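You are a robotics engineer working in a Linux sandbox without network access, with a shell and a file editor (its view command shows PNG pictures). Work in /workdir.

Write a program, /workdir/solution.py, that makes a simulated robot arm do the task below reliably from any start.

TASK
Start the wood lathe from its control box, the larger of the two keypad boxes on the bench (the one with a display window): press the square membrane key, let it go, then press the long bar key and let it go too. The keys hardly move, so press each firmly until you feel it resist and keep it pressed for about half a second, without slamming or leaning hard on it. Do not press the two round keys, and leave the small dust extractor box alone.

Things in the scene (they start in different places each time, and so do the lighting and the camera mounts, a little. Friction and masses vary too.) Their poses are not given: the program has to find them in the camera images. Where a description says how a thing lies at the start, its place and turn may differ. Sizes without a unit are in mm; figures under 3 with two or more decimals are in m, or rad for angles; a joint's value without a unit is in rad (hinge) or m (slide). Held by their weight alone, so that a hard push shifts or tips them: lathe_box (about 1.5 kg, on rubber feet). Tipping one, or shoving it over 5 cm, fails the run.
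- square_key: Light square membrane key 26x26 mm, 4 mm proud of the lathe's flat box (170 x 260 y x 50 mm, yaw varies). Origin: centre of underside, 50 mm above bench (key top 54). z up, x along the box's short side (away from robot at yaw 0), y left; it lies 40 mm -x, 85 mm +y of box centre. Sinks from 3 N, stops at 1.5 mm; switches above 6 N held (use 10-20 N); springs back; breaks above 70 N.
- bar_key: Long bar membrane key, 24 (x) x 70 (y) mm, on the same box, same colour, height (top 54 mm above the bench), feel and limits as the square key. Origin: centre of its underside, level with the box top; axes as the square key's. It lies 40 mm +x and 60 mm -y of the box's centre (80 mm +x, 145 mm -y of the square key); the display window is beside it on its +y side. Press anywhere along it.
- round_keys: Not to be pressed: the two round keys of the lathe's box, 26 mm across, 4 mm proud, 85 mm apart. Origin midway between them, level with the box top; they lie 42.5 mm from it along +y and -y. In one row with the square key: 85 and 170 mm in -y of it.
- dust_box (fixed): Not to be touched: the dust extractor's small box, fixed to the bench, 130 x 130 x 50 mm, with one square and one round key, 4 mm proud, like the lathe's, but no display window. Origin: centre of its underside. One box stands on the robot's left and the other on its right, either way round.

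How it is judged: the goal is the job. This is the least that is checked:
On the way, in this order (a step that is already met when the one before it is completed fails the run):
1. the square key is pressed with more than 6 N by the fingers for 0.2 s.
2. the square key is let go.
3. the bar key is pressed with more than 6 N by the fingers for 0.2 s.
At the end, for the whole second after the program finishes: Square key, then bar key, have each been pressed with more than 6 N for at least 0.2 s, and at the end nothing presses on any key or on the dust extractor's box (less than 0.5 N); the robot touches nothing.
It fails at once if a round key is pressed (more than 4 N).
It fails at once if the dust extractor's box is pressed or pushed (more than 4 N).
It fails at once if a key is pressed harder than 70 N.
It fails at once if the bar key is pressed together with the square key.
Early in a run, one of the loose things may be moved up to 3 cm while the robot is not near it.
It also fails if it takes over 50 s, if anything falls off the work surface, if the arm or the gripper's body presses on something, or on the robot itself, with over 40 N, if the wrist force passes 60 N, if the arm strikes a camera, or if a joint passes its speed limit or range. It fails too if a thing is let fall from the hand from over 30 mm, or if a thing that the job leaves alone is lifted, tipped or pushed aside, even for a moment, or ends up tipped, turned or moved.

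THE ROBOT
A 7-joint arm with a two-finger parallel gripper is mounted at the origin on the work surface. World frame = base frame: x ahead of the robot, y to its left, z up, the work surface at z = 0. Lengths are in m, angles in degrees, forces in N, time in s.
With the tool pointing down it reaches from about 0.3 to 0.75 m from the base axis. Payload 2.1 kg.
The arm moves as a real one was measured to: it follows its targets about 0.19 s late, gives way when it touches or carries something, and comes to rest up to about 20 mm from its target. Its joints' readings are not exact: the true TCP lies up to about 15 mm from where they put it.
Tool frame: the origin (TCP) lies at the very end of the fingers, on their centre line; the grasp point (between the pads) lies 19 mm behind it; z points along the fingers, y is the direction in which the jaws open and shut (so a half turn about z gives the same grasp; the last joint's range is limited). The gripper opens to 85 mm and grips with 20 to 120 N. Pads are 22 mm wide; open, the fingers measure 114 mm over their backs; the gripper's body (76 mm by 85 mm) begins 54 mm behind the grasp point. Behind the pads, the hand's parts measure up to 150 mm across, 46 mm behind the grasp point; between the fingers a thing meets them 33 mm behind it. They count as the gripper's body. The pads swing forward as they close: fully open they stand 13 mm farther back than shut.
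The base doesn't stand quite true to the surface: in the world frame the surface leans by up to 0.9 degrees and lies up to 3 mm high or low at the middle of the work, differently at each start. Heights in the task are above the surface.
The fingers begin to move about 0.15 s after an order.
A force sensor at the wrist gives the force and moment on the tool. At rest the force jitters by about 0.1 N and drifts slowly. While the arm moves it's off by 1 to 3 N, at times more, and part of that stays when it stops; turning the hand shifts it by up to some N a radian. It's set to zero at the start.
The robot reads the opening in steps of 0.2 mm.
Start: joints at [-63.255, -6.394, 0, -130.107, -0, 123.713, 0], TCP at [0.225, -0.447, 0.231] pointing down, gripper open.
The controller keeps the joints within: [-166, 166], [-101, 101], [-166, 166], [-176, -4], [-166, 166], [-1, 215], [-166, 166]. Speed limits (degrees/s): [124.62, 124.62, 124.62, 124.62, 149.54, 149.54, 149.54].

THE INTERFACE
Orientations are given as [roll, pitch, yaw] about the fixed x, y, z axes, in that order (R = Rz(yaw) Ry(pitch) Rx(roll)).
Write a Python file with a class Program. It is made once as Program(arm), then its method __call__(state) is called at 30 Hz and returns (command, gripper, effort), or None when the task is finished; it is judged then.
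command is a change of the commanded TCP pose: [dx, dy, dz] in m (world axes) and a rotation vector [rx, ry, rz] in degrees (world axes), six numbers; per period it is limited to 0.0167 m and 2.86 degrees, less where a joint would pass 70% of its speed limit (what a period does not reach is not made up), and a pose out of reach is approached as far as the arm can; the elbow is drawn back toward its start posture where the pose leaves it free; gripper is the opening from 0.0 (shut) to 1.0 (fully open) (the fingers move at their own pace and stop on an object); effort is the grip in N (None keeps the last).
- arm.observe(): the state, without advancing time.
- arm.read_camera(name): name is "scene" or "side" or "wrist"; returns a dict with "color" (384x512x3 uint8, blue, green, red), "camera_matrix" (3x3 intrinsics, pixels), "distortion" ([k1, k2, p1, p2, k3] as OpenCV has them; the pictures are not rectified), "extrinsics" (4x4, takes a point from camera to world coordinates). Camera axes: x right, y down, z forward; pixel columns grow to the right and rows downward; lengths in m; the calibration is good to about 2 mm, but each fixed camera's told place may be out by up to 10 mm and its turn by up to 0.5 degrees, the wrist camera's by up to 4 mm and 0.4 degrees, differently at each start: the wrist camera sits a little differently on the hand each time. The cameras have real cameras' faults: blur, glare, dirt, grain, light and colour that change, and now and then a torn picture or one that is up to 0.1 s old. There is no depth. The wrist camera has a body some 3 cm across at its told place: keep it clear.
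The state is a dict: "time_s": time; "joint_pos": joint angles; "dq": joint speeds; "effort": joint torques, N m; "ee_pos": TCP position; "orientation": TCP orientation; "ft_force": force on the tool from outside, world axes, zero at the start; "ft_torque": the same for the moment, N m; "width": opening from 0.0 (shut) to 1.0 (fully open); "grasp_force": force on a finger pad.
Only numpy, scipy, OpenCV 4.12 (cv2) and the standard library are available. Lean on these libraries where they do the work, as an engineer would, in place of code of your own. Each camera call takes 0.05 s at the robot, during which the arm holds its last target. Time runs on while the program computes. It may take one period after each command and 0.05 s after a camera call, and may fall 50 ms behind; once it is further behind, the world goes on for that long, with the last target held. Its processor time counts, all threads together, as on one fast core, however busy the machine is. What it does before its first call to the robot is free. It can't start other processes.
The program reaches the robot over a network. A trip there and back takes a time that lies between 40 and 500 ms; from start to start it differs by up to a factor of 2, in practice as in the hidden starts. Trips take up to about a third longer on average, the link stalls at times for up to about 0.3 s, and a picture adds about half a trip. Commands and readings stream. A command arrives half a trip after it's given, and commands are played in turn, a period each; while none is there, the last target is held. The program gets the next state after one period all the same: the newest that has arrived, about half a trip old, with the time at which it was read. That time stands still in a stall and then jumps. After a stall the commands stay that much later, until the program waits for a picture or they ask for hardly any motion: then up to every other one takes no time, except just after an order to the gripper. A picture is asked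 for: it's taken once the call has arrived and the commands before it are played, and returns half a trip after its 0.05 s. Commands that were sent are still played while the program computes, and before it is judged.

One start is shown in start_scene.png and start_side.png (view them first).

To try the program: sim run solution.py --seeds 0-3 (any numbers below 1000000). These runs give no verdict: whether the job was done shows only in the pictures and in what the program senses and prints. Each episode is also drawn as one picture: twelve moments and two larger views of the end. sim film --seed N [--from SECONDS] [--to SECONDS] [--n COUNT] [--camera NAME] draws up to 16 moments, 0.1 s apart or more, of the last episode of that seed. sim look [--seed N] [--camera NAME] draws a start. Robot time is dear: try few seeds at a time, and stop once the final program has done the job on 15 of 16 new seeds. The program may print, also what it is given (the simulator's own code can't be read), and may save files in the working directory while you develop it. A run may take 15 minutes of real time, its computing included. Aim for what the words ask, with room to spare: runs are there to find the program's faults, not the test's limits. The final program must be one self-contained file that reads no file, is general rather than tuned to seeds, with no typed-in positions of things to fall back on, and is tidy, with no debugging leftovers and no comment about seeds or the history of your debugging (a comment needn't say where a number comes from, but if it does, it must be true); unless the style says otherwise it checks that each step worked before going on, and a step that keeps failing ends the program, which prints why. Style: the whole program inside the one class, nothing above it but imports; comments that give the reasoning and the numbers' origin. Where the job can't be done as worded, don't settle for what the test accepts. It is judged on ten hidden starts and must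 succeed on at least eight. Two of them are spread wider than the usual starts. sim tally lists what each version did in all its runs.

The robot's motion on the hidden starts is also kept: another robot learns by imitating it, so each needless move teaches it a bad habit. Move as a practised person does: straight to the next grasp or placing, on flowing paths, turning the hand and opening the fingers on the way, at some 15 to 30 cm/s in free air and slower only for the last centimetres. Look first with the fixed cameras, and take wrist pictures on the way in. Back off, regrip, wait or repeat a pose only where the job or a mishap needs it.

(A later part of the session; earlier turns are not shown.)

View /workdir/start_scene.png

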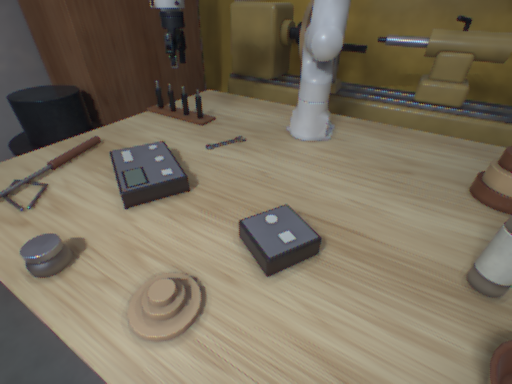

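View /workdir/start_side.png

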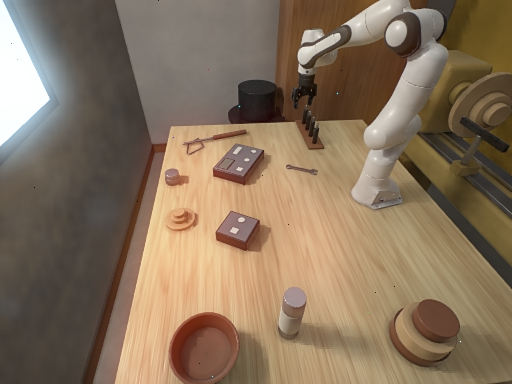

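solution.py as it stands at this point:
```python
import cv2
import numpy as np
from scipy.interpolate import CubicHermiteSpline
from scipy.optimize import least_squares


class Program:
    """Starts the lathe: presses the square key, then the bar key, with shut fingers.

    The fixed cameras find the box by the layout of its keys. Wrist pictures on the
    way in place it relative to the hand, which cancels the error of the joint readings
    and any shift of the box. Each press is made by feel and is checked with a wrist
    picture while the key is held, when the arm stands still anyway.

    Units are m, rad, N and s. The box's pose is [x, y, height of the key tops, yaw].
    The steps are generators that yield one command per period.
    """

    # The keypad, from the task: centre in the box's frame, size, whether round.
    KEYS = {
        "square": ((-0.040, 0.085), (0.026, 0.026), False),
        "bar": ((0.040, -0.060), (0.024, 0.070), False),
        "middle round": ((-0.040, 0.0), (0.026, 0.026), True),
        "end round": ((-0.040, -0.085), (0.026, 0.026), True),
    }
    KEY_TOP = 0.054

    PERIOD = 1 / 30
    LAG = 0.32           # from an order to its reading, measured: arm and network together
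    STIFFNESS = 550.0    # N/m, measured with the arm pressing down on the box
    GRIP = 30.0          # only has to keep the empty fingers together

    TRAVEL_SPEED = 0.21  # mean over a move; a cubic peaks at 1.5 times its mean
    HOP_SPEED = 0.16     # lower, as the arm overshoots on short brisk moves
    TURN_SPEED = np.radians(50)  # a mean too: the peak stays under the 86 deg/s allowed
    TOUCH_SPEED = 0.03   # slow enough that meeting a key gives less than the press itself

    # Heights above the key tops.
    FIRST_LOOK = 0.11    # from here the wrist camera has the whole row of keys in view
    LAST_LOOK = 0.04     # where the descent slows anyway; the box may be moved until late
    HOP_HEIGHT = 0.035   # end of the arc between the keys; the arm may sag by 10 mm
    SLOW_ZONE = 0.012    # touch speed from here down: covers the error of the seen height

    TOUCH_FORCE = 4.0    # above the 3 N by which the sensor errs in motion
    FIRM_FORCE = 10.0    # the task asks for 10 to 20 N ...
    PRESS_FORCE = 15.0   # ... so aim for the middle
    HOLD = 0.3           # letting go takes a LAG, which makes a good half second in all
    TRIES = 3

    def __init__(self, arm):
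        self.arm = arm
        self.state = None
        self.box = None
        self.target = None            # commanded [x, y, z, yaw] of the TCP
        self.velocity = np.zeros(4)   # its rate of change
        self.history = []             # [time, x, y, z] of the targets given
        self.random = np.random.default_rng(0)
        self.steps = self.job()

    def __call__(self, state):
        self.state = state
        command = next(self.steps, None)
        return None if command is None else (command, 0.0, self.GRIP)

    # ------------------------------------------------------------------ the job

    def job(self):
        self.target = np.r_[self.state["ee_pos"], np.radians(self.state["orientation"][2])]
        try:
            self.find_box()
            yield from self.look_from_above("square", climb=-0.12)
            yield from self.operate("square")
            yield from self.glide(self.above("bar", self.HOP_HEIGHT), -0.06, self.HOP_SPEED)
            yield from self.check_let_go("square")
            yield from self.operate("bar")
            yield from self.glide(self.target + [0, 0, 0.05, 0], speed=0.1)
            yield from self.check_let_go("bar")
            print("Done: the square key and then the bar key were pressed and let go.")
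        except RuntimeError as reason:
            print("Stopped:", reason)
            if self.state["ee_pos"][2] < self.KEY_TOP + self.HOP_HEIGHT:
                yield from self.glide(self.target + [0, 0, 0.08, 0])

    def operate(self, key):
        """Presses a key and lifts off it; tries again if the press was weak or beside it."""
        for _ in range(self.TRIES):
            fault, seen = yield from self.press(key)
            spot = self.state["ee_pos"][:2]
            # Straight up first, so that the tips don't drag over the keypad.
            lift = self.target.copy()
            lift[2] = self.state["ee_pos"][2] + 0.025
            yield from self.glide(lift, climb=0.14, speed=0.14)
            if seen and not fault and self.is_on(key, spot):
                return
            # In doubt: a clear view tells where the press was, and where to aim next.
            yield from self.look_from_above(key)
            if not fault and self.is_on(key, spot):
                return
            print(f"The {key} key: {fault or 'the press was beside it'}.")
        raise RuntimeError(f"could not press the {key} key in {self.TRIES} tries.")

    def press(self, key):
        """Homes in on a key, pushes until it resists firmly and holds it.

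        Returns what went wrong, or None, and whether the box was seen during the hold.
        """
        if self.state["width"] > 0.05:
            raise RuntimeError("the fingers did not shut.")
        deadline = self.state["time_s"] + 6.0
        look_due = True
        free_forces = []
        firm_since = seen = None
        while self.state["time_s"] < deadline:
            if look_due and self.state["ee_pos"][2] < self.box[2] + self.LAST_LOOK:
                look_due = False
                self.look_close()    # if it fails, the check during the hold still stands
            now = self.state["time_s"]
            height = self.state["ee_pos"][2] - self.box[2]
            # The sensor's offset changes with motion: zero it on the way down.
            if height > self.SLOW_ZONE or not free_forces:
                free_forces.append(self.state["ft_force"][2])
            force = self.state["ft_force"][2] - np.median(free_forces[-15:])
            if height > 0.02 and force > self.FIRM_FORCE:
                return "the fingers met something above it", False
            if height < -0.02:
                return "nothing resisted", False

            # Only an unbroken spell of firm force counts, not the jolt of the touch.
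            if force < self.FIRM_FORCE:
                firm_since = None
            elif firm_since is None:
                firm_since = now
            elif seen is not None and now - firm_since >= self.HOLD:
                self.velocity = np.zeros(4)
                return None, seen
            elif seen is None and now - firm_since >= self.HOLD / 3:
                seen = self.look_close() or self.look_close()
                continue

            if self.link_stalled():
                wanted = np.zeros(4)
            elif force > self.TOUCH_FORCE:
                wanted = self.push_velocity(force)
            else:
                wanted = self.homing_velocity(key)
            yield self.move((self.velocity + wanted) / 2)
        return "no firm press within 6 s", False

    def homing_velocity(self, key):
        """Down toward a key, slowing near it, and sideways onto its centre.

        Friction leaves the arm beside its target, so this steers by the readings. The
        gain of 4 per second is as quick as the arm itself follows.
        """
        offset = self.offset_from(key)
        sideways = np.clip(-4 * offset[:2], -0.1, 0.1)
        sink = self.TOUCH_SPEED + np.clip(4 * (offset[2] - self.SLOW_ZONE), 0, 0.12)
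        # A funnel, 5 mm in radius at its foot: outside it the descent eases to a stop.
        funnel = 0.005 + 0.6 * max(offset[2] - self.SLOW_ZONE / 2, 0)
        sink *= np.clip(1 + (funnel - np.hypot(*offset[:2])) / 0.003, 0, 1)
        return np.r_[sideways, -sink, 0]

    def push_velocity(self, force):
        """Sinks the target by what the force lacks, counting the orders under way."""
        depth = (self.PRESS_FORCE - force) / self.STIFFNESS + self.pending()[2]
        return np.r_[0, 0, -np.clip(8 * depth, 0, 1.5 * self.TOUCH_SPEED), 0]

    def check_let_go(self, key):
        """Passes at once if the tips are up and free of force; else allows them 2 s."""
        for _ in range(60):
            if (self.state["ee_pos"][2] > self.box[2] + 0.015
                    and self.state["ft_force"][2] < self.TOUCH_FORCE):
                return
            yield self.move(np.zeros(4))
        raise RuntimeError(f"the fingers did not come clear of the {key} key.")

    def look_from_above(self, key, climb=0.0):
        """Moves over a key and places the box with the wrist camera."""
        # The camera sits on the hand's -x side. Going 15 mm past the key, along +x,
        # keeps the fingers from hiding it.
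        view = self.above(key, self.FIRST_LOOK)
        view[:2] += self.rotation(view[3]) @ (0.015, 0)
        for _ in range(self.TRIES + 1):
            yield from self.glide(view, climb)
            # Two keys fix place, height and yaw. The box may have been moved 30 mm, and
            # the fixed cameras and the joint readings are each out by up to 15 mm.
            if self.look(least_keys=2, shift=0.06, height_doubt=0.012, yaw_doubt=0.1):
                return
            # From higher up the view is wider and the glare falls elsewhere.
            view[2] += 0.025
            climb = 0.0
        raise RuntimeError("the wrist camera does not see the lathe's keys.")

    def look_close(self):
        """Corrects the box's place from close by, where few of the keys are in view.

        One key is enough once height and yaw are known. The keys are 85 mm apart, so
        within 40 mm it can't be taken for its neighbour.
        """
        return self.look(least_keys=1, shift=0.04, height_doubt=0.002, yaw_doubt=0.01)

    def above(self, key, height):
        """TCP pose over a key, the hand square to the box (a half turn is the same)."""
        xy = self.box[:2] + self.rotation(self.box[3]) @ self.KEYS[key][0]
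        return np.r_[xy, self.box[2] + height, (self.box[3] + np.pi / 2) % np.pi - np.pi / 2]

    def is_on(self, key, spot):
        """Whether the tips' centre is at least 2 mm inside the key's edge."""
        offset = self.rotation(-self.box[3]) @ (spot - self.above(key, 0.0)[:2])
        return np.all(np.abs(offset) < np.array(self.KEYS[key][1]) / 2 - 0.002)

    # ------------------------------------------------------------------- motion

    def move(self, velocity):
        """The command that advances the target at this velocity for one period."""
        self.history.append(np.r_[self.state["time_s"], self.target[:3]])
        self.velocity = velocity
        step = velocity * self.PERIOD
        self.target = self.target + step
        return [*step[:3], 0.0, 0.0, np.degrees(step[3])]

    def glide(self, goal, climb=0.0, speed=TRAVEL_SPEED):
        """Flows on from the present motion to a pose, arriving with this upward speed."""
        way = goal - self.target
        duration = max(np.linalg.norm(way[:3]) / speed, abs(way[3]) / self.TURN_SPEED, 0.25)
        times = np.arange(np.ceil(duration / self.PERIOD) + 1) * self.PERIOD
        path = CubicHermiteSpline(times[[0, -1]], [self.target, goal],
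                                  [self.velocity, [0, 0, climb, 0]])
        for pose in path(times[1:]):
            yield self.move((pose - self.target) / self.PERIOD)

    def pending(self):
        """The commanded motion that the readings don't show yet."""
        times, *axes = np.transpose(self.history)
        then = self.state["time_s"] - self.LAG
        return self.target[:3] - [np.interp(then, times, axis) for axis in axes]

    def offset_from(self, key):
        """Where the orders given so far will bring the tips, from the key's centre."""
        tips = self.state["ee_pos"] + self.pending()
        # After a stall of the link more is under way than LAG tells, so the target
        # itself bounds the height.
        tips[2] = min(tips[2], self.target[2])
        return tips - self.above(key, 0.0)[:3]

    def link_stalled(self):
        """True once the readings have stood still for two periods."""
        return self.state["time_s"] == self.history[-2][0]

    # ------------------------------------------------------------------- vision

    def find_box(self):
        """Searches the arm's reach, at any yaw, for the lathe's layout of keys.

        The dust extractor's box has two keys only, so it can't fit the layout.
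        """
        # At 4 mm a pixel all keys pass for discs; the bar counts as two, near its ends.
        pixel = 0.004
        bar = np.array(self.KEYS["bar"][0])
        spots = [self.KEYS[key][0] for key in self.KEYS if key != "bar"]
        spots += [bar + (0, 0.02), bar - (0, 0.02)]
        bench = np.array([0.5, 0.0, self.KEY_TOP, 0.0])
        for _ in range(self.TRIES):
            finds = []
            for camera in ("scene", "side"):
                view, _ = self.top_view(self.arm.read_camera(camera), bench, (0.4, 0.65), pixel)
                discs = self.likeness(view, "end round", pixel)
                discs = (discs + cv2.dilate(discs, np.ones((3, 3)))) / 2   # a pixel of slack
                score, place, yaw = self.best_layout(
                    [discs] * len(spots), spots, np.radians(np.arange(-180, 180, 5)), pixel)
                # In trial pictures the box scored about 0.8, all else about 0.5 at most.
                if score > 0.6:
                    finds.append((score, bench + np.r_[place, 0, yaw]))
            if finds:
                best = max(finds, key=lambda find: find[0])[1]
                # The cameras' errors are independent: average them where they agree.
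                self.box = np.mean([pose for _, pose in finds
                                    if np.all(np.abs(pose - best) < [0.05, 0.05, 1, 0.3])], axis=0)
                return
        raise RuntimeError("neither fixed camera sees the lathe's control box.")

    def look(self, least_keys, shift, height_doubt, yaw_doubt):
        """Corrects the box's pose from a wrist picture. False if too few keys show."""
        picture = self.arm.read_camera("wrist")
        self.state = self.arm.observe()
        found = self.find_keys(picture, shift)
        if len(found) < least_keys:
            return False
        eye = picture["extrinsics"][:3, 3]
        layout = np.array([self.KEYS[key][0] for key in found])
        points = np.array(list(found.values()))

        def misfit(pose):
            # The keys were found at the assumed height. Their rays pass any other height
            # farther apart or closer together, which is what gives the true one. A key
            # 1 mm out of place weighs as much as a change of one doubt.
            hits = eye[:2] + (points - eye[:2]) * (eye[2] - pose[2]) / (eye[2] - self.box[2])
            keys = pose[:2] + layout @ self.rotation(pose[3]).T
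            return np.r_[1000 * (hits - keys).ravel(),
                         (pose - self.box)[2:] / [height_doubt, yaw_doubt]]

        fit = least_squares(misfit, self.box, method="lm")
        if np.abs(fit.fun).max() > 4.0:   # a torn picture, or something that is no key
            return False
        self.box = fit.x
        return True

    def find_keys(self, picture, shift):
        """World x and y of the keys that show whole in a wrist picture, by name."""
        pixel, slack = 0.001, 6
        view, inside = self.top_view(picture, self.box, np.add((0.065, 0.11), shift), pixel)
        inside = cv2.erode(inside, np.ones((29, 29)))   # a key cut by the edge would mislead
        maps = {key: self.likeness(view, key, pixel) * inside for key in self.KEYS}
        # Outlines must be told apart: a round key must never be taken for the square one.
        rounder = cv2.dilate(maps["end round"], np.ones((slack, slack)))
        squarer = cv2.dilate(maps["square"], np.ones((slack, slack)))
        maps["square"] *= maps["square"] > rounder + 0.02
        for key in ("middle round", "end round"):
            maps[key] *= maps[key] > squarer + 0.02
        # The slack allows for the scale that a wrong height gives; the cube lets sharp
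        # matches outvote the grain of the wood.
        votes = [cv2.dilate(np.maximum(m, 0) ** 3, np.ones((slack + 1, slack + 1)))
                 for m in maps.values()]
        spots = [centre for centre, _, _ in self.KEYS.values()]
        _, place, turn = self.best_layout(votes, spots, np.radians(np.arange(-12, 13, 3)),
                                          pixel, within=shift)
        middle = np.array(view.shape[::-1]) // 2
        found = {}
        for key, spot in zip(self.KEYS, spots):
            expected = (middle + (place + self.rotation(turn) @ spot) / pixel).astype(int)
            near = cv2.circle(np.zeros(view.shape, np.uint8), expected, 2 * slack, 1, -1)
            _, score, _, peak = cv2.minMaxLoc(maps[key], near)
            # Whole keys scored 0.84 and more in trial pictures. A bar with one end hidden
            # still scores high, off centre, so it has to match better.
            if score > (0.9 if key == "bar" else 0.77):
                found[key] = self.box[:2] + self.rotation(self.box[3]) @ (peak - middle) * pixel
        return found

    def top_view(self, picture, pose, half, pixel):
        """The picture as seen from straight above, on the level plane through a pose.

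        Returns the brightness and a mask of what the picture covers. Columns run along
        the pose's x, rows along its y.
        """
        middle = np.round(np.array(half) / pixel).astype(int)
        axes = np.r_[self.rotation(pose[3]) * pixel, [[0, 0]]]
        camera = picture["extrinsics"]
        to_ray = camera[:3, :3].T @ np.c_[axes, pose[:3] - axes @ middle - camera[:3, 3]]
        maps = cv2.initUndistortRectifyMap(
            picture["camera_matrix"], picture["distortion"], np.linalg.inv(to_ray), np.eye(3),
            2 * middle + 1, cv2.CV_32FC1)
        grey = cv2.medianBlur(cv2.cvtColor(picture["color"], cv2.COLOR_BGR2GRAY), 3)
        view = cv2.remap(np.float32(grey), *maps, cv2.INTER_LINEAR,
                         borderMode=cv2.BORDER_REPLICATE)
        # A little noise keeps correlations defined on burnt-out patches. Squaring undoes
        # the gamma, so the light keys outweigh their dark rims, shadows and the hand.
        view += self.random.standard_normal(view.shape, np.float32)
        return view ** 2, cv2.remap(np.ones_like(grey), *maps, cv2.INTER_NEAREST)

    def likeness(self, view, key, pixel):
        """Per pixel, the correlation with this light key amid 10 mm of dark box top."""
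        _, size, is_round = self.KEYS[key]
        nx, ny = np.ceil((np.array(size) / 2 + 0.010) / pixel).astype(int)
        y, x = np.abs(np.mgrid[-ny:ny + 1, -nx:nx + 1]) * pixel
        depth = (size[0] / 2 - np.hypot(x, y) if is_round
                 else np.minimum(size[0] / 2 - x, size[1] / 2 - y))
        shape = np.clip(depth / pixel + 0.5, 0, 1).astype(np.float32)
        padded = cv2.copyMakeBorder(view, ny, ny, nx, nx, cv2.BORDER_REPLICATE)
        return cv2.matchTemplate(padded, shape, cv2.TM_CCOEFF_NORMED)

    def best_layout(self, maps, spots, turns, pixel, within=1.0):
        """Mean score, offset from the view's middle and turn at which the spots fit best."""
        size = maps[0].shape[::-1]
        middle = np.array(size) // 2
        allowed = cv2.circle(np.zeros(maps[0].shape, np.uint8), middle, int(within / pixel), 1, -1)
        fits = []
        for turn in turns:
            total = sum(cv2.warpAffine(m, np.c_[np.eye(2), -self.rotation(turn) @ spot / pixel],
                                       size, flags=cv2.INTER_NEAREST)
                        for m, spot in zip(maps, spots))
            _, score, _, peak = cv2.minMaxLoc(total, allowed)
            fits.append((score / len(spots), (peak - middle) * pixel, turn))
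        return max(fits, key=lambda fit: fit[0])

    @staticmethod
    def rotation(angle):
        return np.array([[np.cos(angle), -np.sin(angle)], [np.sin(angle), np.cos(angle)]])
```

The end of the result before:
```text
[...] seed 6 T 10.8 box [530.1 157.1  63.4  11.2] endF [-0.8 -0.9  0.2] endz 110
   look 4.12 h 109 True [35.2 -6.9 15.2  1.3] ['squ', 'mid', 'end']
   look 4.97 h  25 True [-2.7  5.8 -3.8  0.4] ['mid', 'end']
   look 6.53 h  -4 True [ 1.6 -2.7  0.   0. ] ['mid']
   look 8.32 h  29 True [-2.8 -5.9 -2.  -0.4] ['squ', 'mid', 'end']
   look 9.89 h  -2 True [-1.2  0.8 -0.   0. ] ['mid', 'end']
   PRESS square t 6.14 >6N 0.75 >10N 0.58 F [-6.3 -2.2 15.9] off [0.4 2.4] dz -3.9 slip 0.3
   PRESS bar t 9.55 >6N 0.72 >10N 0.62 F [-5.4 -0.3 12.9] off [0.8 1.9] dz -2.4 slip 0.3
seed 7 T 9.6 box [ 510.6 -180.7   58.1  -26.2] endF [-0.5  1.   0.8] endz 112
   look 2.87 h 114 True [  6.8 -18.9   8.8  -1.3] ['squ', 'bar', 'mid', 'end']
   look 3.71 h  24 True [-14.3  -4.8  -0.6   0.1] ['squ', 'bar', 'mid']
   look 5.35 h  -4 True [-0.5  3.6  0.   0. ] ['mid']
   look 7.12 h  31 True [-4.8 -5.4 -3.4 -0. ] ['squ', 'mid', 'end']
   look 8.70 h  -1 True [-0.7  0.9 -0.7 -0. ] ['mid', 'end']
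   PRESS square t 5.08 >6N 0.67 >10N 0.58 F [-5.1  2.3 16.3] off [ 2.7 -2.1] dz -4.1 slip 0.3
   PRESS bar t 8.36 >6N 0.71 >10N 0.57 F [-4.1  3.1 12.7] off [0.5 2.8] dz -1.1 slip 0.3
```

```bash
cd /workdir; python3 - <<'E'
s=open('solution.py').read()
def rep(a,b):
    global s
    assert s.count(a)==1,a
    s=s.replace(a,b)
rep('''            # The sensor's offset changes with motion: zero it on the way down.
            if height > self.SLOW_ZONE or not free_forces:
                free_forces.append(self.state["ft_force"][2])
            force = self.state["ft_force"][2] - np.median(free_forces[-15:])
            if height > 0.02 and force > self.FIRM_FORCE:
                return "the fingers met something above it", False
            if height < -0.02:
                return "nothing resisted", False
''','''            force = self.state["ft_force"][2] - self.force_zero
            # The seen height is good to some 7 mm: 20 mm off it, this is not the key.
            if height > 0.02 and force > self.FIRM_FORCE:
                return "the fingers met something above it", False
            if height < -0.02:
                return "nothing resisted", False
            # The sensor's offset changes with motion: zero it while still well clear.
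            if height > 0.025:
                free_forces.append(self.state["ft_force"][2])
                self.force_zero = np.median(free_forces)
''')
rep('''        self.random =''','''        self.force_zero = 0.0         # the upward force read with nothing touched
        self.random =''')
rep('''self.state["ft_force"][2] < self.TOUCH_FORCE''','''self.state["ft_force"][2] - self.force_zero < self.TOUCH_FORCE''')
rep('''                self.velocity = np.zeros(4)
                return None, seen''','''                miss = 1000 * np.linalg.norm(self.state["ee_pos"][:2] - self.above(key, 0.0)[:2])
                print(f"{now:.1f} s: held {force:.0f} N, {miss:.0f} mm from the {key} key's centre.")
                self.velocity = np.zeros(4)
                return None, seen''')
rep('shift=0.06','shift=0.07')
rep('''            # the fixed cameras and the joint readings are each out by up to 15 mm.''','''            # the fixed cameras and the joint readings may each be out by 15 to 20 mm.''')
rep('''            # In doubt: a clear view tells where the press was, and where to aim next.
''','''            # In doubt: a clear view tells where the press was, and where to aim next.
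            print(f"Taking another look at the {key} key.")
''')
open('solution.py','w').write(s)
E
awk 'length>100' solution.py; sim run solution.py --seeds 100-107 | tee dev/f1.txt | grep -v -e printed
```

```text
                print(f"{now:.1f} s: held {force:.0f} N, {miss:.0f} mm from the {key} key's centre.")
seed 100: ran (12.32 s)
  peaks (forces smoothed over 0.04 s; joint_speed as a share of its limit): {'wrist_N': 14.4, 'joint_speed': 0.26}
    6.5 s: held 14 N, 4 mm from the square key's centre.
    10.0 s: held 13 N, 3 mm from the bar key's centre.
    Done: the square key and then the bar key were pressed and let go.
seed 101: ran (12.37 s)
  peaks (forces smoothed over 0.04 s; joint_speed as a share of its limit): {'wrist_N': 19.15, 'joint_speed': 0.3}
    6.1 s: held 17 N, 7 mm from the square key's centre.
    10.1 s: held 15 N, 2 mm from the bar key's centre.
    Done: the square key and then the bar key were pressed and let go.
seed 102: ran (11.96 s)
  peaks (forces smoothed over 0.04 s; joint_speed as a share of its limit): {'wrist_N': 15.19, 'joint_speed': 0.27}
    6.3 s: held 14 N, 4 mm from the square key's centre.
    9.7 s: held 15 N, 6 mm from the bar key's centre.
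    Done: the square key and then the bar key were pressed and let go.
seed 103: ran (10.87 s)
  peaks (forces smoothed over 0.04 s; joint_speed as a share of its limit): {'wrist_N': 23.18, 'joint_speed': 0.31}
    5.0 s: held 21 N, 4 mm from the square key's centre.
    8.7 s: held 14 N, 5 mm from the bar key's centre.
    Done: the square key and then the bar key were pressed and let go.
seed 104: ran (12.4 s)
  peaks (forces smoothed over 0.04 s; joint_speed as a share of its limit): {'wrist_N': 15.34, 'joint_speed': 0.3}
    6.8 s: held 14 N, 2 mm from the square key's centre.
    10.1 s: held 13 N, 2 mm from the bar key's centre.
    Done: the square key and then the bar key were pressed and let go.
seed 105: ran (12.36 s)
  peaks (forces smoothed over 0.04 s; joint_speed as a share of its limit): {'wrist_N': 14.58, 'joint_speed': 0.29}
    6.8 s: held 13 N, 4 mm from the square key's centre.
    10.1 s: held 12 N, 2 mm from the bar key's centre.
    Done: the square key and then the bar key were pressed and let go.
seed 106: ran (11.7 s)
  peaks (forces smoothed over 0.04 s; joint_speed as a share of its limit): {'wrist_N': 17.85, 'joint_speed': 0.21}
    5.9 s: held 17 N, 4 mm from the square key's centre.
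    9.5 s: held 11 N, 1 mm from the bar key's centre.
    Done: the square key and then the bar key were pressed and let go.
seed 107: ran (12.27 s)
  peaks (forces smoothed over 0.04 s; joint_speed as a share of its limit): {'wrist_N': 16.99, 'joint_speed': 0.24}
    6.5 s: held 16 N, 2 mm from the square key's centre.
    10.0 s: held 12 N, 1 mm from the bar key's centre.
    Done: the square key and then the bar key were pressed and let go.
seed 100 drawn, picture: /workdir/pics/film_36_100.png
seed 101 drawn, picture: /workdir/pics/film_36_101.png
seed 102 drawn, picture: /workdir/pics/film_36_102.png
seed 103 drawn, picture: /workdir/pics/film_36_103.png
seed 104 drawn, picture: /workdir/pics/film_36_104.png
seed 105 drawn, picture: /workdir/pics/film_36_105.png
seed 106 drawn, picture: /workdir/pics/film_36_106.png
seed 107 drawn, picture: /workdir/pics/film_36_107.png
8 run
```

```bash
cd /workdir; cat > dev/k.py <<'E'
import glob,pickle,numpy as np
R=[]
for f in glob.glob('data/r_*.pkl'):
    log,looks,_=pickle.load(open(f,'rb'))
    t=np.array([s['time_s'] for s,_ in log]);F=np.array([s['ft_force'][2] for s,_ in log]);X=np.array([s['ee_pos'] for s,_ in log]);C=np.array([c for _,c in log])
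    on=np.flatnonzero(np.diff((F>6).astype(int)))
    for a,b in zip(on[::2]+1,on[1::2]+1):
        if t[b]-t[a]<.4: continue
        m=a+np.argmax(F[a:b]);pen=(X[m,2]-C[a-3:b,2].min())*1e3
        i=np.flatnonzero((X[:a,2]>X[m,2]+.004))[-1]
        free=(X[i,2]-np.interp(t[i]-.32,t,C[:,2]))*1e3
        R.append((np.hypot(*X[m,:2]),F[m],pen,free,F[m]/(pen-free),F[i]))
np.set_printoptions(precision=2,suppress=True);print(np.array(sorted(R)))
E
python3 dev/k.py
```

View /workdir/pics/film_36_103.png

```text
[[ 0.5  16.16 19.38  1.77  0.92 -0.27]
 [ 0.51 14.17 17.48  0.57  0.84 -0.12]
 [ 0.51 15.93 19.51  0.68  0.85 -0.1 ]
 [ 0.52 17.75 20.99  3.76  1.03  0.05]
 [ 0.53 16.29 19.12 -2.79  0.74 -0.01]
 [ 0.53 14.77 16.48  3.18  1.11  0.06]
 [ 0.53 15.87 18.02  0.62  0.91 -0.09]
 [ 0.55 15.17 19.51 -3.26  0.67  0.4 ]
 [ 0.56 15.65 19.95  0.86  0.82  0.05]
 [ 0.57 12.33 19.05  1.13  0.69 -0.01]
 [ 0.57 13.13 21.96  0.98  0.63  0.34]
 [ 0.58 12.7  21.11  0.22  0.61  0.25]
 [ 0.58 16.43 20.41  0.26  0.82  0.14]
 [ 0.58 14.64 22.85  1.64  0.69  0.2 ]
 [ 0.58 13.86 18.23  0.51  0.78  0.18]
 [ 0.58 14.54 21.47  1.02  0.71  0.08]
 [ 0.58 14.79 24.13  0.09  0.62 -0.09]
 [ 0.59 12.86 21.57  0.09  0.6   0.1 ]
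 [ 0.6  14.31 21.33  0.09  0.67  0.25]
 [ 0.6  13.47 15.72  1.28  0.93 -0.08]
 [ 0.61 12.5  21.57  0.96  0.61  0.19]
 [ 0.62 12.79 13.24  0.01  0.97  0.19]
 [ 0.62 14.3  18.15  0.14  0.79  0.24]
 [ 0.62 12.12 14.19  1.27  0.94 -0.  ]
 [ 0.64 12.51 18.54  2.68  0.79  0.04]
 [ 0.65 13.66 24.4   1.02  0.58  0.06]
 [ 0.67 12.43 21.86 -0.58  0.55  0.3 ]
 [ 0.67 13.14 22.85 -1.08  0.55  0.08]
 [ 0.68 12.58 23.15 -0.26  0.54 -0.06]
 [ 0.69 13.22 21.47  0.64  0.63 -0.1 ]
 [ 0.7  12.15 18.41  0.59  0.68  0.07]
 [ 0.71 13.27 17.87 -1.19  0.7  -0.07]]
```

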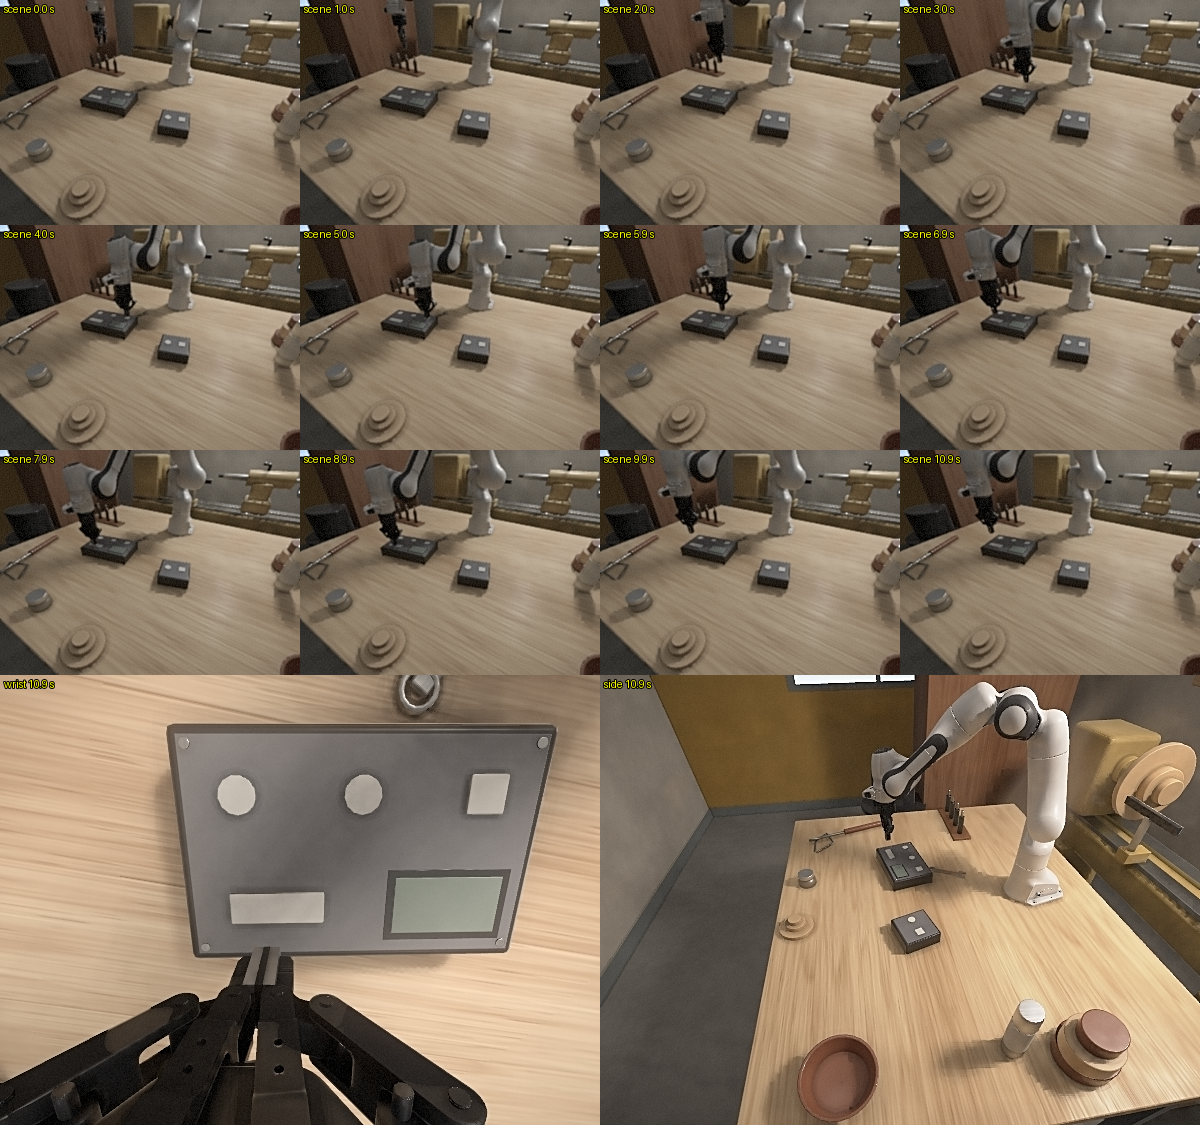

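```bash
cd /workdir; python3 - <<'E'
s=open('solution.py').read()
def rep(a,b):
    global s
    assert s.count(a)==1,a
    s=s.replace(a,b)
rep("# N/m, measured with the arm pressing down on the box","# N/m, measured with the arm pressing down 0.6 m from its base")
rep('''        depth = (self.PRESS_FORCE - force) / self.STIFFNESS + self.pending()[2]
''','''        # It is the joints that give way, so stiffness falls with the square of the reach.
        stiffness = self.STIFFNESS * (0.6 / np.hypot(*self.state["ee_pos"][:2])) ** 2
        depth = (self.PRESS_FORCE - force) / stiffness + self.pending()[2]
''')
rep('''                miss = 1000 * np.linalg.norm(self.state["ee_pos"][:2] - self.above(key, 0.0)[:2])
                print(f"{now:.1f} s: held {force:.0f} N, {miss:.0f} mm from the {key} key's centre.")
''','''                miss = np.linalg.norm(self.state["ee_pos"][:2] - self.above(key, 0.0)[:2])
                print(f"{now:.1f} s: held {force:.0f} N, "
                      f"{1000 * miss:.0f} mm from the {key} key's centre.")
''')
open('solution.py','w').write(s)
E
sim run solution.py --seeds 200-207 | tee dev/f2.txt | grep -v -e printed -e drawn
```

```text
seed 200: ran (12.02 s)
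  peaks (forces smoothed over 0.04 s; joint_speed as a share of its limit): {'wrist_N': 14.04, 'joint_speed': 0.29}
    6.7 s: held 13 N, 4 mm from the square key's centre.
    9.8 s: held 12 N, 3 mm from the bar key's centre.
    Done: the square key and then the bar key were pressed and let go.
seed 201: ran (12.44 s)
  peaks (forces smoothed over 0.04 s; joint_speed as a share of its limit): {'wrist_N': 15.18, 'joint_speed': 0.27}
    6.8 s: held 15 N, 7 mm from the square key's centre.
    10.2 s: held 12 N, 5 mm from the bar key's centre.
    Done: the square key and then the bar key were pressed and let go.
seed 202: ran (12.17 s)
  peaks (forces smoothed over 0.04 s; joint_speed as a share of its limit): {'wrist_N': 15.63, 'joint_speed': 0.26}
    6.5 s: held 14 N, 3 mm from the square key's centre.
    9.8 s: held 15 N, 3 mm from the bar key's centre.
    Done: the square key and then the bar key were pressed and let go.
seed 203: ran (12.39 s)
  peaks (forces smoothed over 0.04 s; joint_speed as a share of its limit): {'wrist_N': 15.53, 'joint_speed': 0.3}
    6.8 s: held 15 N, 3 mm from the square key's centre.
    10.1 s: held 13 N, 3 mm from the bar key's centre.
    Done: the square key and then the bar key were pressed and let go.
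seed 204: ran (12.72 s)
  peaks (forces smoothed over 0.04 s; joint_speed as a share of its limit): {'wrist_N': 14.16, 'joint_speed': 0.32}
    7.2 s: held 13 N, 5 mm from the square key's centre.
    10.5 s: held 14 N, 1 mm from the bar key's centre.
    Done: the square key and then the bar key were pressed and let go.
seed 205: ran (11.57 s)
  peaks (forces smoothed over 0.04 s; joint_speed as a share of its limit): {'wrist_N': 15.87, 'joint_speed': 0.23}
    6.2 s: held 15 N, 3 mm from the square key's centre.
    9.4 s: held 12 N, 3 mm from the bar key's centre.
    Done: the square key and then the bar key were pressed and let go.
seed 206: ran (11.6 s)
  peaks (forces smoothed over 0.04 s; joint_speed as a share of its limit): {'wrist_N': 16.23, 'joint_speed': 0.24}
    6.2 s: held 14 N, 3 mm from the square key's centre.
    9.4 s: held 14 N, 4 mm from the bar key's centre.
    Done: the square key and then the bar key were pressed and let go.
seed 207: ran (12.0 s)
  peaks (forces smoothed over 0.04 s; joint_speed as a share of its limit): {'wrist_N': 15.49, 'joint_speed': 0.24}
    6.3 s: held 14 N, 3 mm from the square key's centre.
    9.8 s: held 13 N, 4 mm from the bar key's centre.
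    Done: the square key and then the bar key were pressed and let go.
8 run
```

```bash
cd /workdir; sim run solution.py --seeds 208-215 | tee dev/f3.txt | grep -v -e printed -e drawn
cat > dev/mont.py <<'E'
import re,subprocess,cv2,numpy as np
txt=open('dev/f2.txt').read()+open('dev/f3.txt').read();out=[]
for seed,body in re.findall(r'seed (\d+): ran(.*?)(?=seed \d+)',txt,re.S):
    ts=[float(t) for t in re.findall(r'([\d.]+) s: held',body)]
    r=subprocess.run(f'sim film --seed {seed} --from {ts[0]-.1:.2f} --to {ts[-1]-.1:.2f} --n 2 --camera wrist',shell=True,capture_output=True,text=True).stdout
    im=cv2.imread(r.split()[-1]);out.append(cv2.putText(im,seed,(5,45),0,.7,(0,0,255),2))
print(out[0].shape)
import pickle;pickle.dump(out,open('data/m.pk','wb'))
w=min(600,out[0].shape[1]);o=[cv2.resize(i,(500,int(i.shape[0]*500/i.shape[1]))) if i.shape[1]!=1200 or i.shape[0]>300 else i[:,:600] for i in out]
cv2.imwrite('pics/m.png',np.vstack([np.hstack(o[i:i+4]) for i in range(0,16,4)]))
E
python3 dev/mont.py
```

View /workdir/pics/m.png

```text
seed 208: ran (12.57 s)
  peaks (forces smoothed over 0.04 s; joint_speed as a share of its limit): {'wrist_N': 16.29, 'joint_speed': 0.27}
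    6.8 s: held 16 N, 3 mm from the square key's centre.
    10.2 s: held 13 N, 1 mm from the bar key's centre.
    Done: the square key and then the bar key were pressed and let go.
seed 209: ran (11.1 s)
  peaks (forces smoothed over 0.04 s; joint_speed as a share of its limit): {'wrist_N': 14.13, 'joint_speed': 0.19}
    5.3 s: held 12 N, 5 mm from the square key's centre.
    8.9 s: held 14 N, 8 mm from the bar key's centre.
    Done: the square key and then the bar key were pressed and let go.
seed 210: ran (10.54 s)
  peaks (forces smoothed over 0.04 s; joint_speed as a share of its limit): {'wrist_N': 14.36, 'joint_speed': 0.28}
    4.9 s: held 13 N, 5 mm from the square key's centre.
    8.3 s: held 12 N, 1 mm from the bar key's centre.
    Done: the square key and then the bar key were pressed and let go.
seed 211: ran (13.13 s)
  peaks (forces smoothed over 0.04 s; joint_speed as a share of its limit): {'wrist_N': 15.09, 'joint_speed': 0.29}
    7.0 s: held 14 N, 5 mm from the square key's centre.
    10.7 s: held 13 N, 7 mm from the bar key's centre.
    Done: the square key and then the bar key were pressed and let go.
seed 212: ran (10.35 s)
  peaks (forces smoothed over 0.04 s; joint_speed as a share of its limit): {'wrist_N': 16.38, 'joint_speed': 0.36}
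    4.7 s: held 15 N, 5 mm from the square key's centre.
    8.1 s: held 12 N, 2 mm from the bar key's centre.
    Done: the square key and then the bar key were pressed and let go.
seed 213: ran (11.39 s)
  peaks (forces smoothed over 0.04 s; joint_speed as a share of its limit): {'wrist_N': 15.36, 'joint_speed': 0.24}
    5.8 s: held 14 N, 2 mm from the square key's centre.
    9.1 s: held 12 N, 4 mm from the bar key's centre.
    Done: the square key and then the bar key were pressed and let go.
seed 214: ran (12.7 s)
  peaks (forces smoothed over 0.04 s; joint_speed as a share of its limit): {'wrist_N': 17.03, 'joint_speed': 0.32}
    7.0 s: held 16 N, 3 mm from the square key's centre.
    10.5 s: held 13 N, 5 mm from the bar key's centre.
    Done: the square key and then the bar key were pressed and let go.
seed 215: ran (11.57 s)
  peaks (forces smoothed over 0.04 s; joint_speed as a share of its limit): {'wrist_N': 15.66, 'joint_speed': 0.26}
    6.1 s: held 15 N, 3 mm from the square key's centre.
    9.4 s: held 12 N, 2 mm from the bar key's centre.
    Done: the square key and then the bar key were pressed and let go.
8 run
(450, 1200, 3)
```

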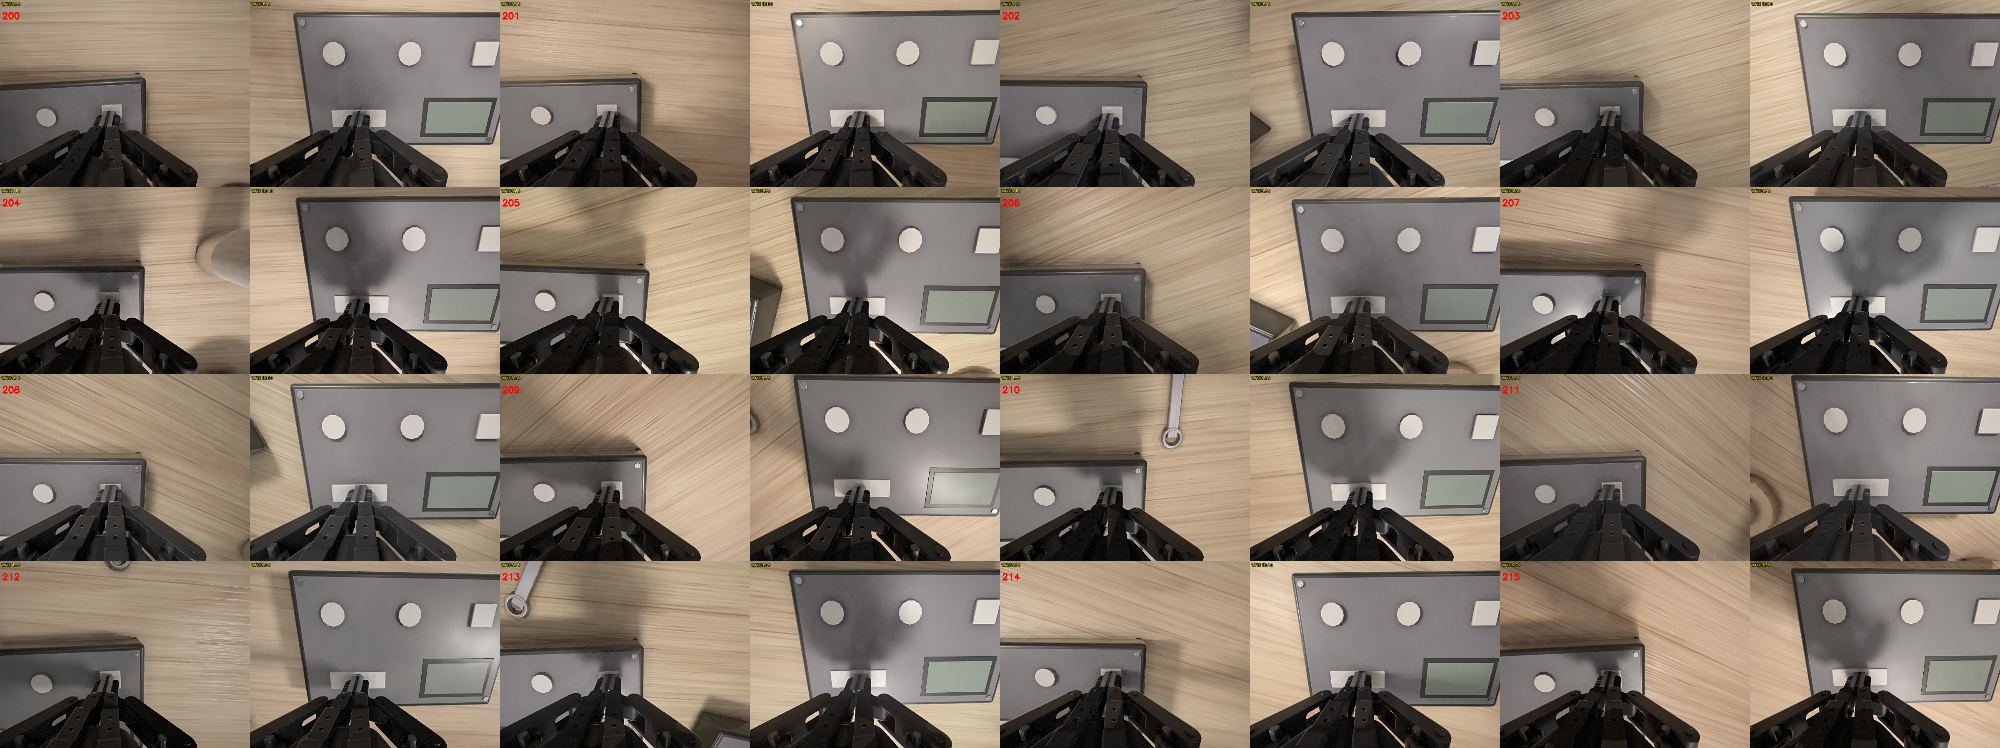

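```bash
cd /workdir; sim tally; sed -n 1,175p solution.py; grep -n -i -e seed -e 'open(' -e pickle solution.py
```

```text
version 1, dev/grab.py: 12 runs, on seeds 0-11; peak wrist force 0 N, highest fall 0 mm, largest shift of a thing to be left alone 0 mm
version 2, dev/exp1.py: 2 runs, on seeds 0-1; peak wrist force 10 N, highest fall 0 mm, largest shift of a thing to be left alone 0 mm
version 3, dev/logged.py: 4 runs, on seeds 0-3; peak wrist force 18 N, highest fall 0 mm, largest shift of a thing to be left alone 0 mm
version 4, dev/logged.py: 4 runs, on seeds 0-3; peak wrist force 18 N, highest fall 0 mm, largest shift of a thing to be left alone 0 mm
version 5, dev/inject.py: 2 runs, on seeds 4-5; peak wrist force 17 N, highest fall 0 mm, largest shift of a thing to be left alone 0 mm
version 6, dev/logged.py: 4 runs, on seeds 4-7; peak wrist force 19 N, highest fall 0 mm, largest shift of a thing to be left alone 0 mm
version 7, solution.py: 8 runs, on seeds 100-107; peak wrist force 23 N, highest fall 0 mm, largest shift of a thing to be left alone 0 mm
version 8, solution.py as it stands: 16 runs, on seeds 200-215; peak wrist force 17 N, highest fall 0 mm, largest shift of a thing to be left alone 0 mm
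import cv2
import numpy as np
from scipy.interpolate import CubicHermiteSpline
from scipy.optimize import least_squares


class Program:
    """Starts the lathe: presses the square key, then the bar key, with shut fingers.

    The fixed cameras find the box by the layout of its keys. Wrist pictures on the
    way in place it relative to the hand, which cancels the error of the joint readings
    and any shift of the box. Each press is made by feel and is checked with a wrist
    picture while the key is held, when the arm stands still anyway.

    Units are m, rad, N and s. The box's pose is [x, y, height of the key tops, yaw].
    The steps are generators that yield one command per period.
    """

    # The keypad, from the task: centre in the box's frame, size, whether round.
    KEYS = {
        "square": ((-0.040, 0.085), (0.026, 0.026), False),
        "bar": ((0.040, -0.060), (0.024, 0.070), False),
        "middle round": ((-0.040, 0.0), (0.026, 0.026), True),
        "end round": ((-0.040, -0.085), (0.026, 0.026), True),
    }
    KEY_TOP = 0.054

    PERIOD = 1 / 30
    LAG = 0.32           # from an order to its reading, measured: arm and network together
    STIFFNESS = 550.0    # N/m, measured with the arm pressing down 0.6 m from its base
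    GRIP = 30.0          # only has to keep the empty fingers together

    TRAVEL_SPEED = 0.21  # mean over a move; a cubic peaks at 1.5 times its mean
    HOP_SPEED = 0.16     # lower, as the arm overshoots on short brisk moves
    TURN_SPEED = np.radians(50)  # a mean too: the peak stays under the 86 deg/s allowed
    TOUCH_SPEED = 0.03   # slow enough that meeting a key gives less than the press itself

    # Heights above the key tops.
    FIRST_LOOK = 0.11    # from here the wrist camera has the whole row of keys in view
    LAST_LOOK = 0.04     # where the descent slows anyway; the box may be moved until late
    HOP_HEIGHT = 0.035   # end of the arc between the keys; the arm may sag by 10 mm
    SLOW_ZONE = 0.012    # touch speed from here down: covers the error of the seen height

    TOUCH_FORCE = 4.0    # above the 3 N by which the sensor errs in motion
    FIRM_FORCE = 10.0    # the task asks for 10 to 20 N ...
    PRESS_FORCE = 15.0   # ... so aim for the middle
    HOLD = 0.3           # letting go takes a LAG, which makes a good half second in all
    TRIES = 3

    def __init__(self, arm):
        self.arm = arm
        self.state = None
        self.box = None
        self.target = None            # commanded [x, y, z, yaw] of the TCP
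        self.velocity = np.zeros(4)   # its rate of change
        self.history = []             # [time, x, y, z] of the targets given
        self.force_zero = 0.0         # the upward force read with nothing touched
        self.random = np.random.default_rng(0)
        self.steps = self.job()

    def __call__(self, state):
        self.state = state
        command = next(self.steps, None)
        return None if command is None else (command, 0.0, self.GRIP)

    # ------------------------------------------------------------------ the job

    def job(self):
        self.target = np.r_[self.state["ee_pos"], np.radians(self.state["orientation"][2])]
        try:
            self.find_box()
            yield from self.look_from_above("square", climb=-0.12)
            yield from self.operate("square")
            yield from self.glide(self.above("bar", self.HOP_HEIGHT), -0.06, self.HOP_SPEED)
            yield from self.check_let_go("square")
            yield from self.operate("bar")
            yield from self.glide(self.target + [0, 0, 0.05, 0], speed=0.1)
            yield from self.check_let_go("bar")
            print("Done: the square key and then the bar key were pressed and let go.")
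        except RuntimeError as reason:
            print("Stopped:", reason)
            if self.state["ee_pos"][2] < self.KEY_TOP + self.HOP_HEIGHT:
                yield from self.glide(self.target + [0, 0, 0.08, 0])

    def operate(self, key):
        """Presses a key and lifts off it; tries again if the press was weak or beside it."""
        for _ in range(self.TRIES):
            fault, seen = yield from self.press(key)
            spot = self.state["ee_pos"][:2]
            # Straight up first, so that the tips don't drag over the keypad.
            lift = self.target.copy()
            lift[2] = self.state["ee_pos"][2] + 0.025
            yield from self.glide(lift, climb=0.14, speed=0.14)
            if seen and not fault and self.is_on(key, spot):
                return
            # In doubt: a clear view tells where the press was, and where to aim next.
            print(f"Taking another look at the {key} key.")
            yield from self.look_from_above(key)
            if not fault and self.is_on(key, spot):
                return
            print(f"The {key} key: {fault or 'the press was beside it'}.")
        raise RuntimeError(f"could not press the {key} key in {self.TRIES} tries.")

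    def press(self, key):
        """Homes in on a key, pushes until it resists firmly and holds it.

        Returns what went wrong, or None, and whether the box was seen during the hold.
        """
        if self.state["width"] > 0.05:
            raise RuntimeError("the fingers did not shut.")
        deadline = self.state["time_s"] + 6.0
        look_due = True
        free_forces = []
        firm_since = seen = None
        while self.state["time_s"] < deadline:
            if look_due and self.state["ee_pos"][2] < self.box[2] + self.LAST_LOOK:
                look_due = False
                self.look_close()    # if it fails, the check during the hold still stands
            now = self.state["time_s"]
            height = self.state["ee_pos"][2] - self.box[2]
            force = self.state["ft_force"][2] - self.force_zero
            # The seen height is good to some 7 mm: 20 mm off it, this is not the key.
            if height > 0.02 and force > self.FIRM_FORCE:
                return "the fingers met something above it", False
            if height < -0.02:
                return "nothing resisted", False
            # The sensor's offset changes with motion: zero it while still well clear.
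            if height > 0.025:
                free_forces.append(self.state["ft_force"][2])
                self.force_zero = np.median(free_forces)

            # Only an unbroken spell of firm force counts, not the jolt of the touch.
            if force < self.FIRM_FORCE:
                firm_since = None
            elif firm_since is None:
                firm_since = now
            elif seen is not None and now - firm_since >= self.HOLD:
                miss = np.linalg.norm(self.state["ee_pos"][:2] - self.above(key, 0.0)[:2])
                print(f"{now:.1f} s: held {force:.0f} N, "
                      f"{1000 * miss:.0f} mm from the {key} key's centre.")
                self.velocity = np.zeros(4)
                return None, seen
            elif seen is None and now - firm_since >= self.HOLD / 3:
                seen = self.look_close() or self.look_close()
                continue

            if self.link_stalled():
                wanted = np.zeros(4)
            elif force > self.TOUCH_FORCE:
                wanted = self.push_velocity(force)
            else:
                wanted = self.homing_velocity(key)
            yield self.move((self.velocity + wanted) / 2)
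        return "no firm press within 6 s", False

    def homing_velocity(self, key):
        """Down toward a key, slowing near it, and sideways onto its centre.

        Friction leaves the arm beside its target, so this steers by the readings. The
        gain of 4 per second is as quick as the arm itself follows.
        """
        offset = self.offset_from(key)
        sideways = np.clip(-4 * offset[:2], -0.1, 0.1)
        sink = self.TOUCH_SPEED + np.clip(4 * (offset[2] - self.SLOW_ZONE), 0, 0.12)
        # A funnel, 5 mm in radius at its foot: outside it the descent eases to a stop.
        funnel = 0.005 + 0.6 * max(offset[2] - self.SLOW_ZONE / 2, 0)
        sink *= np.clip(1 + (funnel - np.hypot(*offset[:2])) / 0.003, 0, 1)
        return np.r_[sideways, -sink, 0]

    def push_velocity(self, force):
        """Sinks the target by what the force lacks, counting the orders under way."""
        # It is the joints that give way, so stiffness falls with the square of the reach.
        stiffness = self.STIFFNESS * (0.6 / np.hypot(*self.state["ee_pos"][:2])) ** 2
        depth = (self.PRESS_FORCE - force) / stiffness + self.pending()[2]
        return np.r_[0, 0, -np.clip(8 * depth, 0, 1.5 * self.TOUCH_SPEED), 0]
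```

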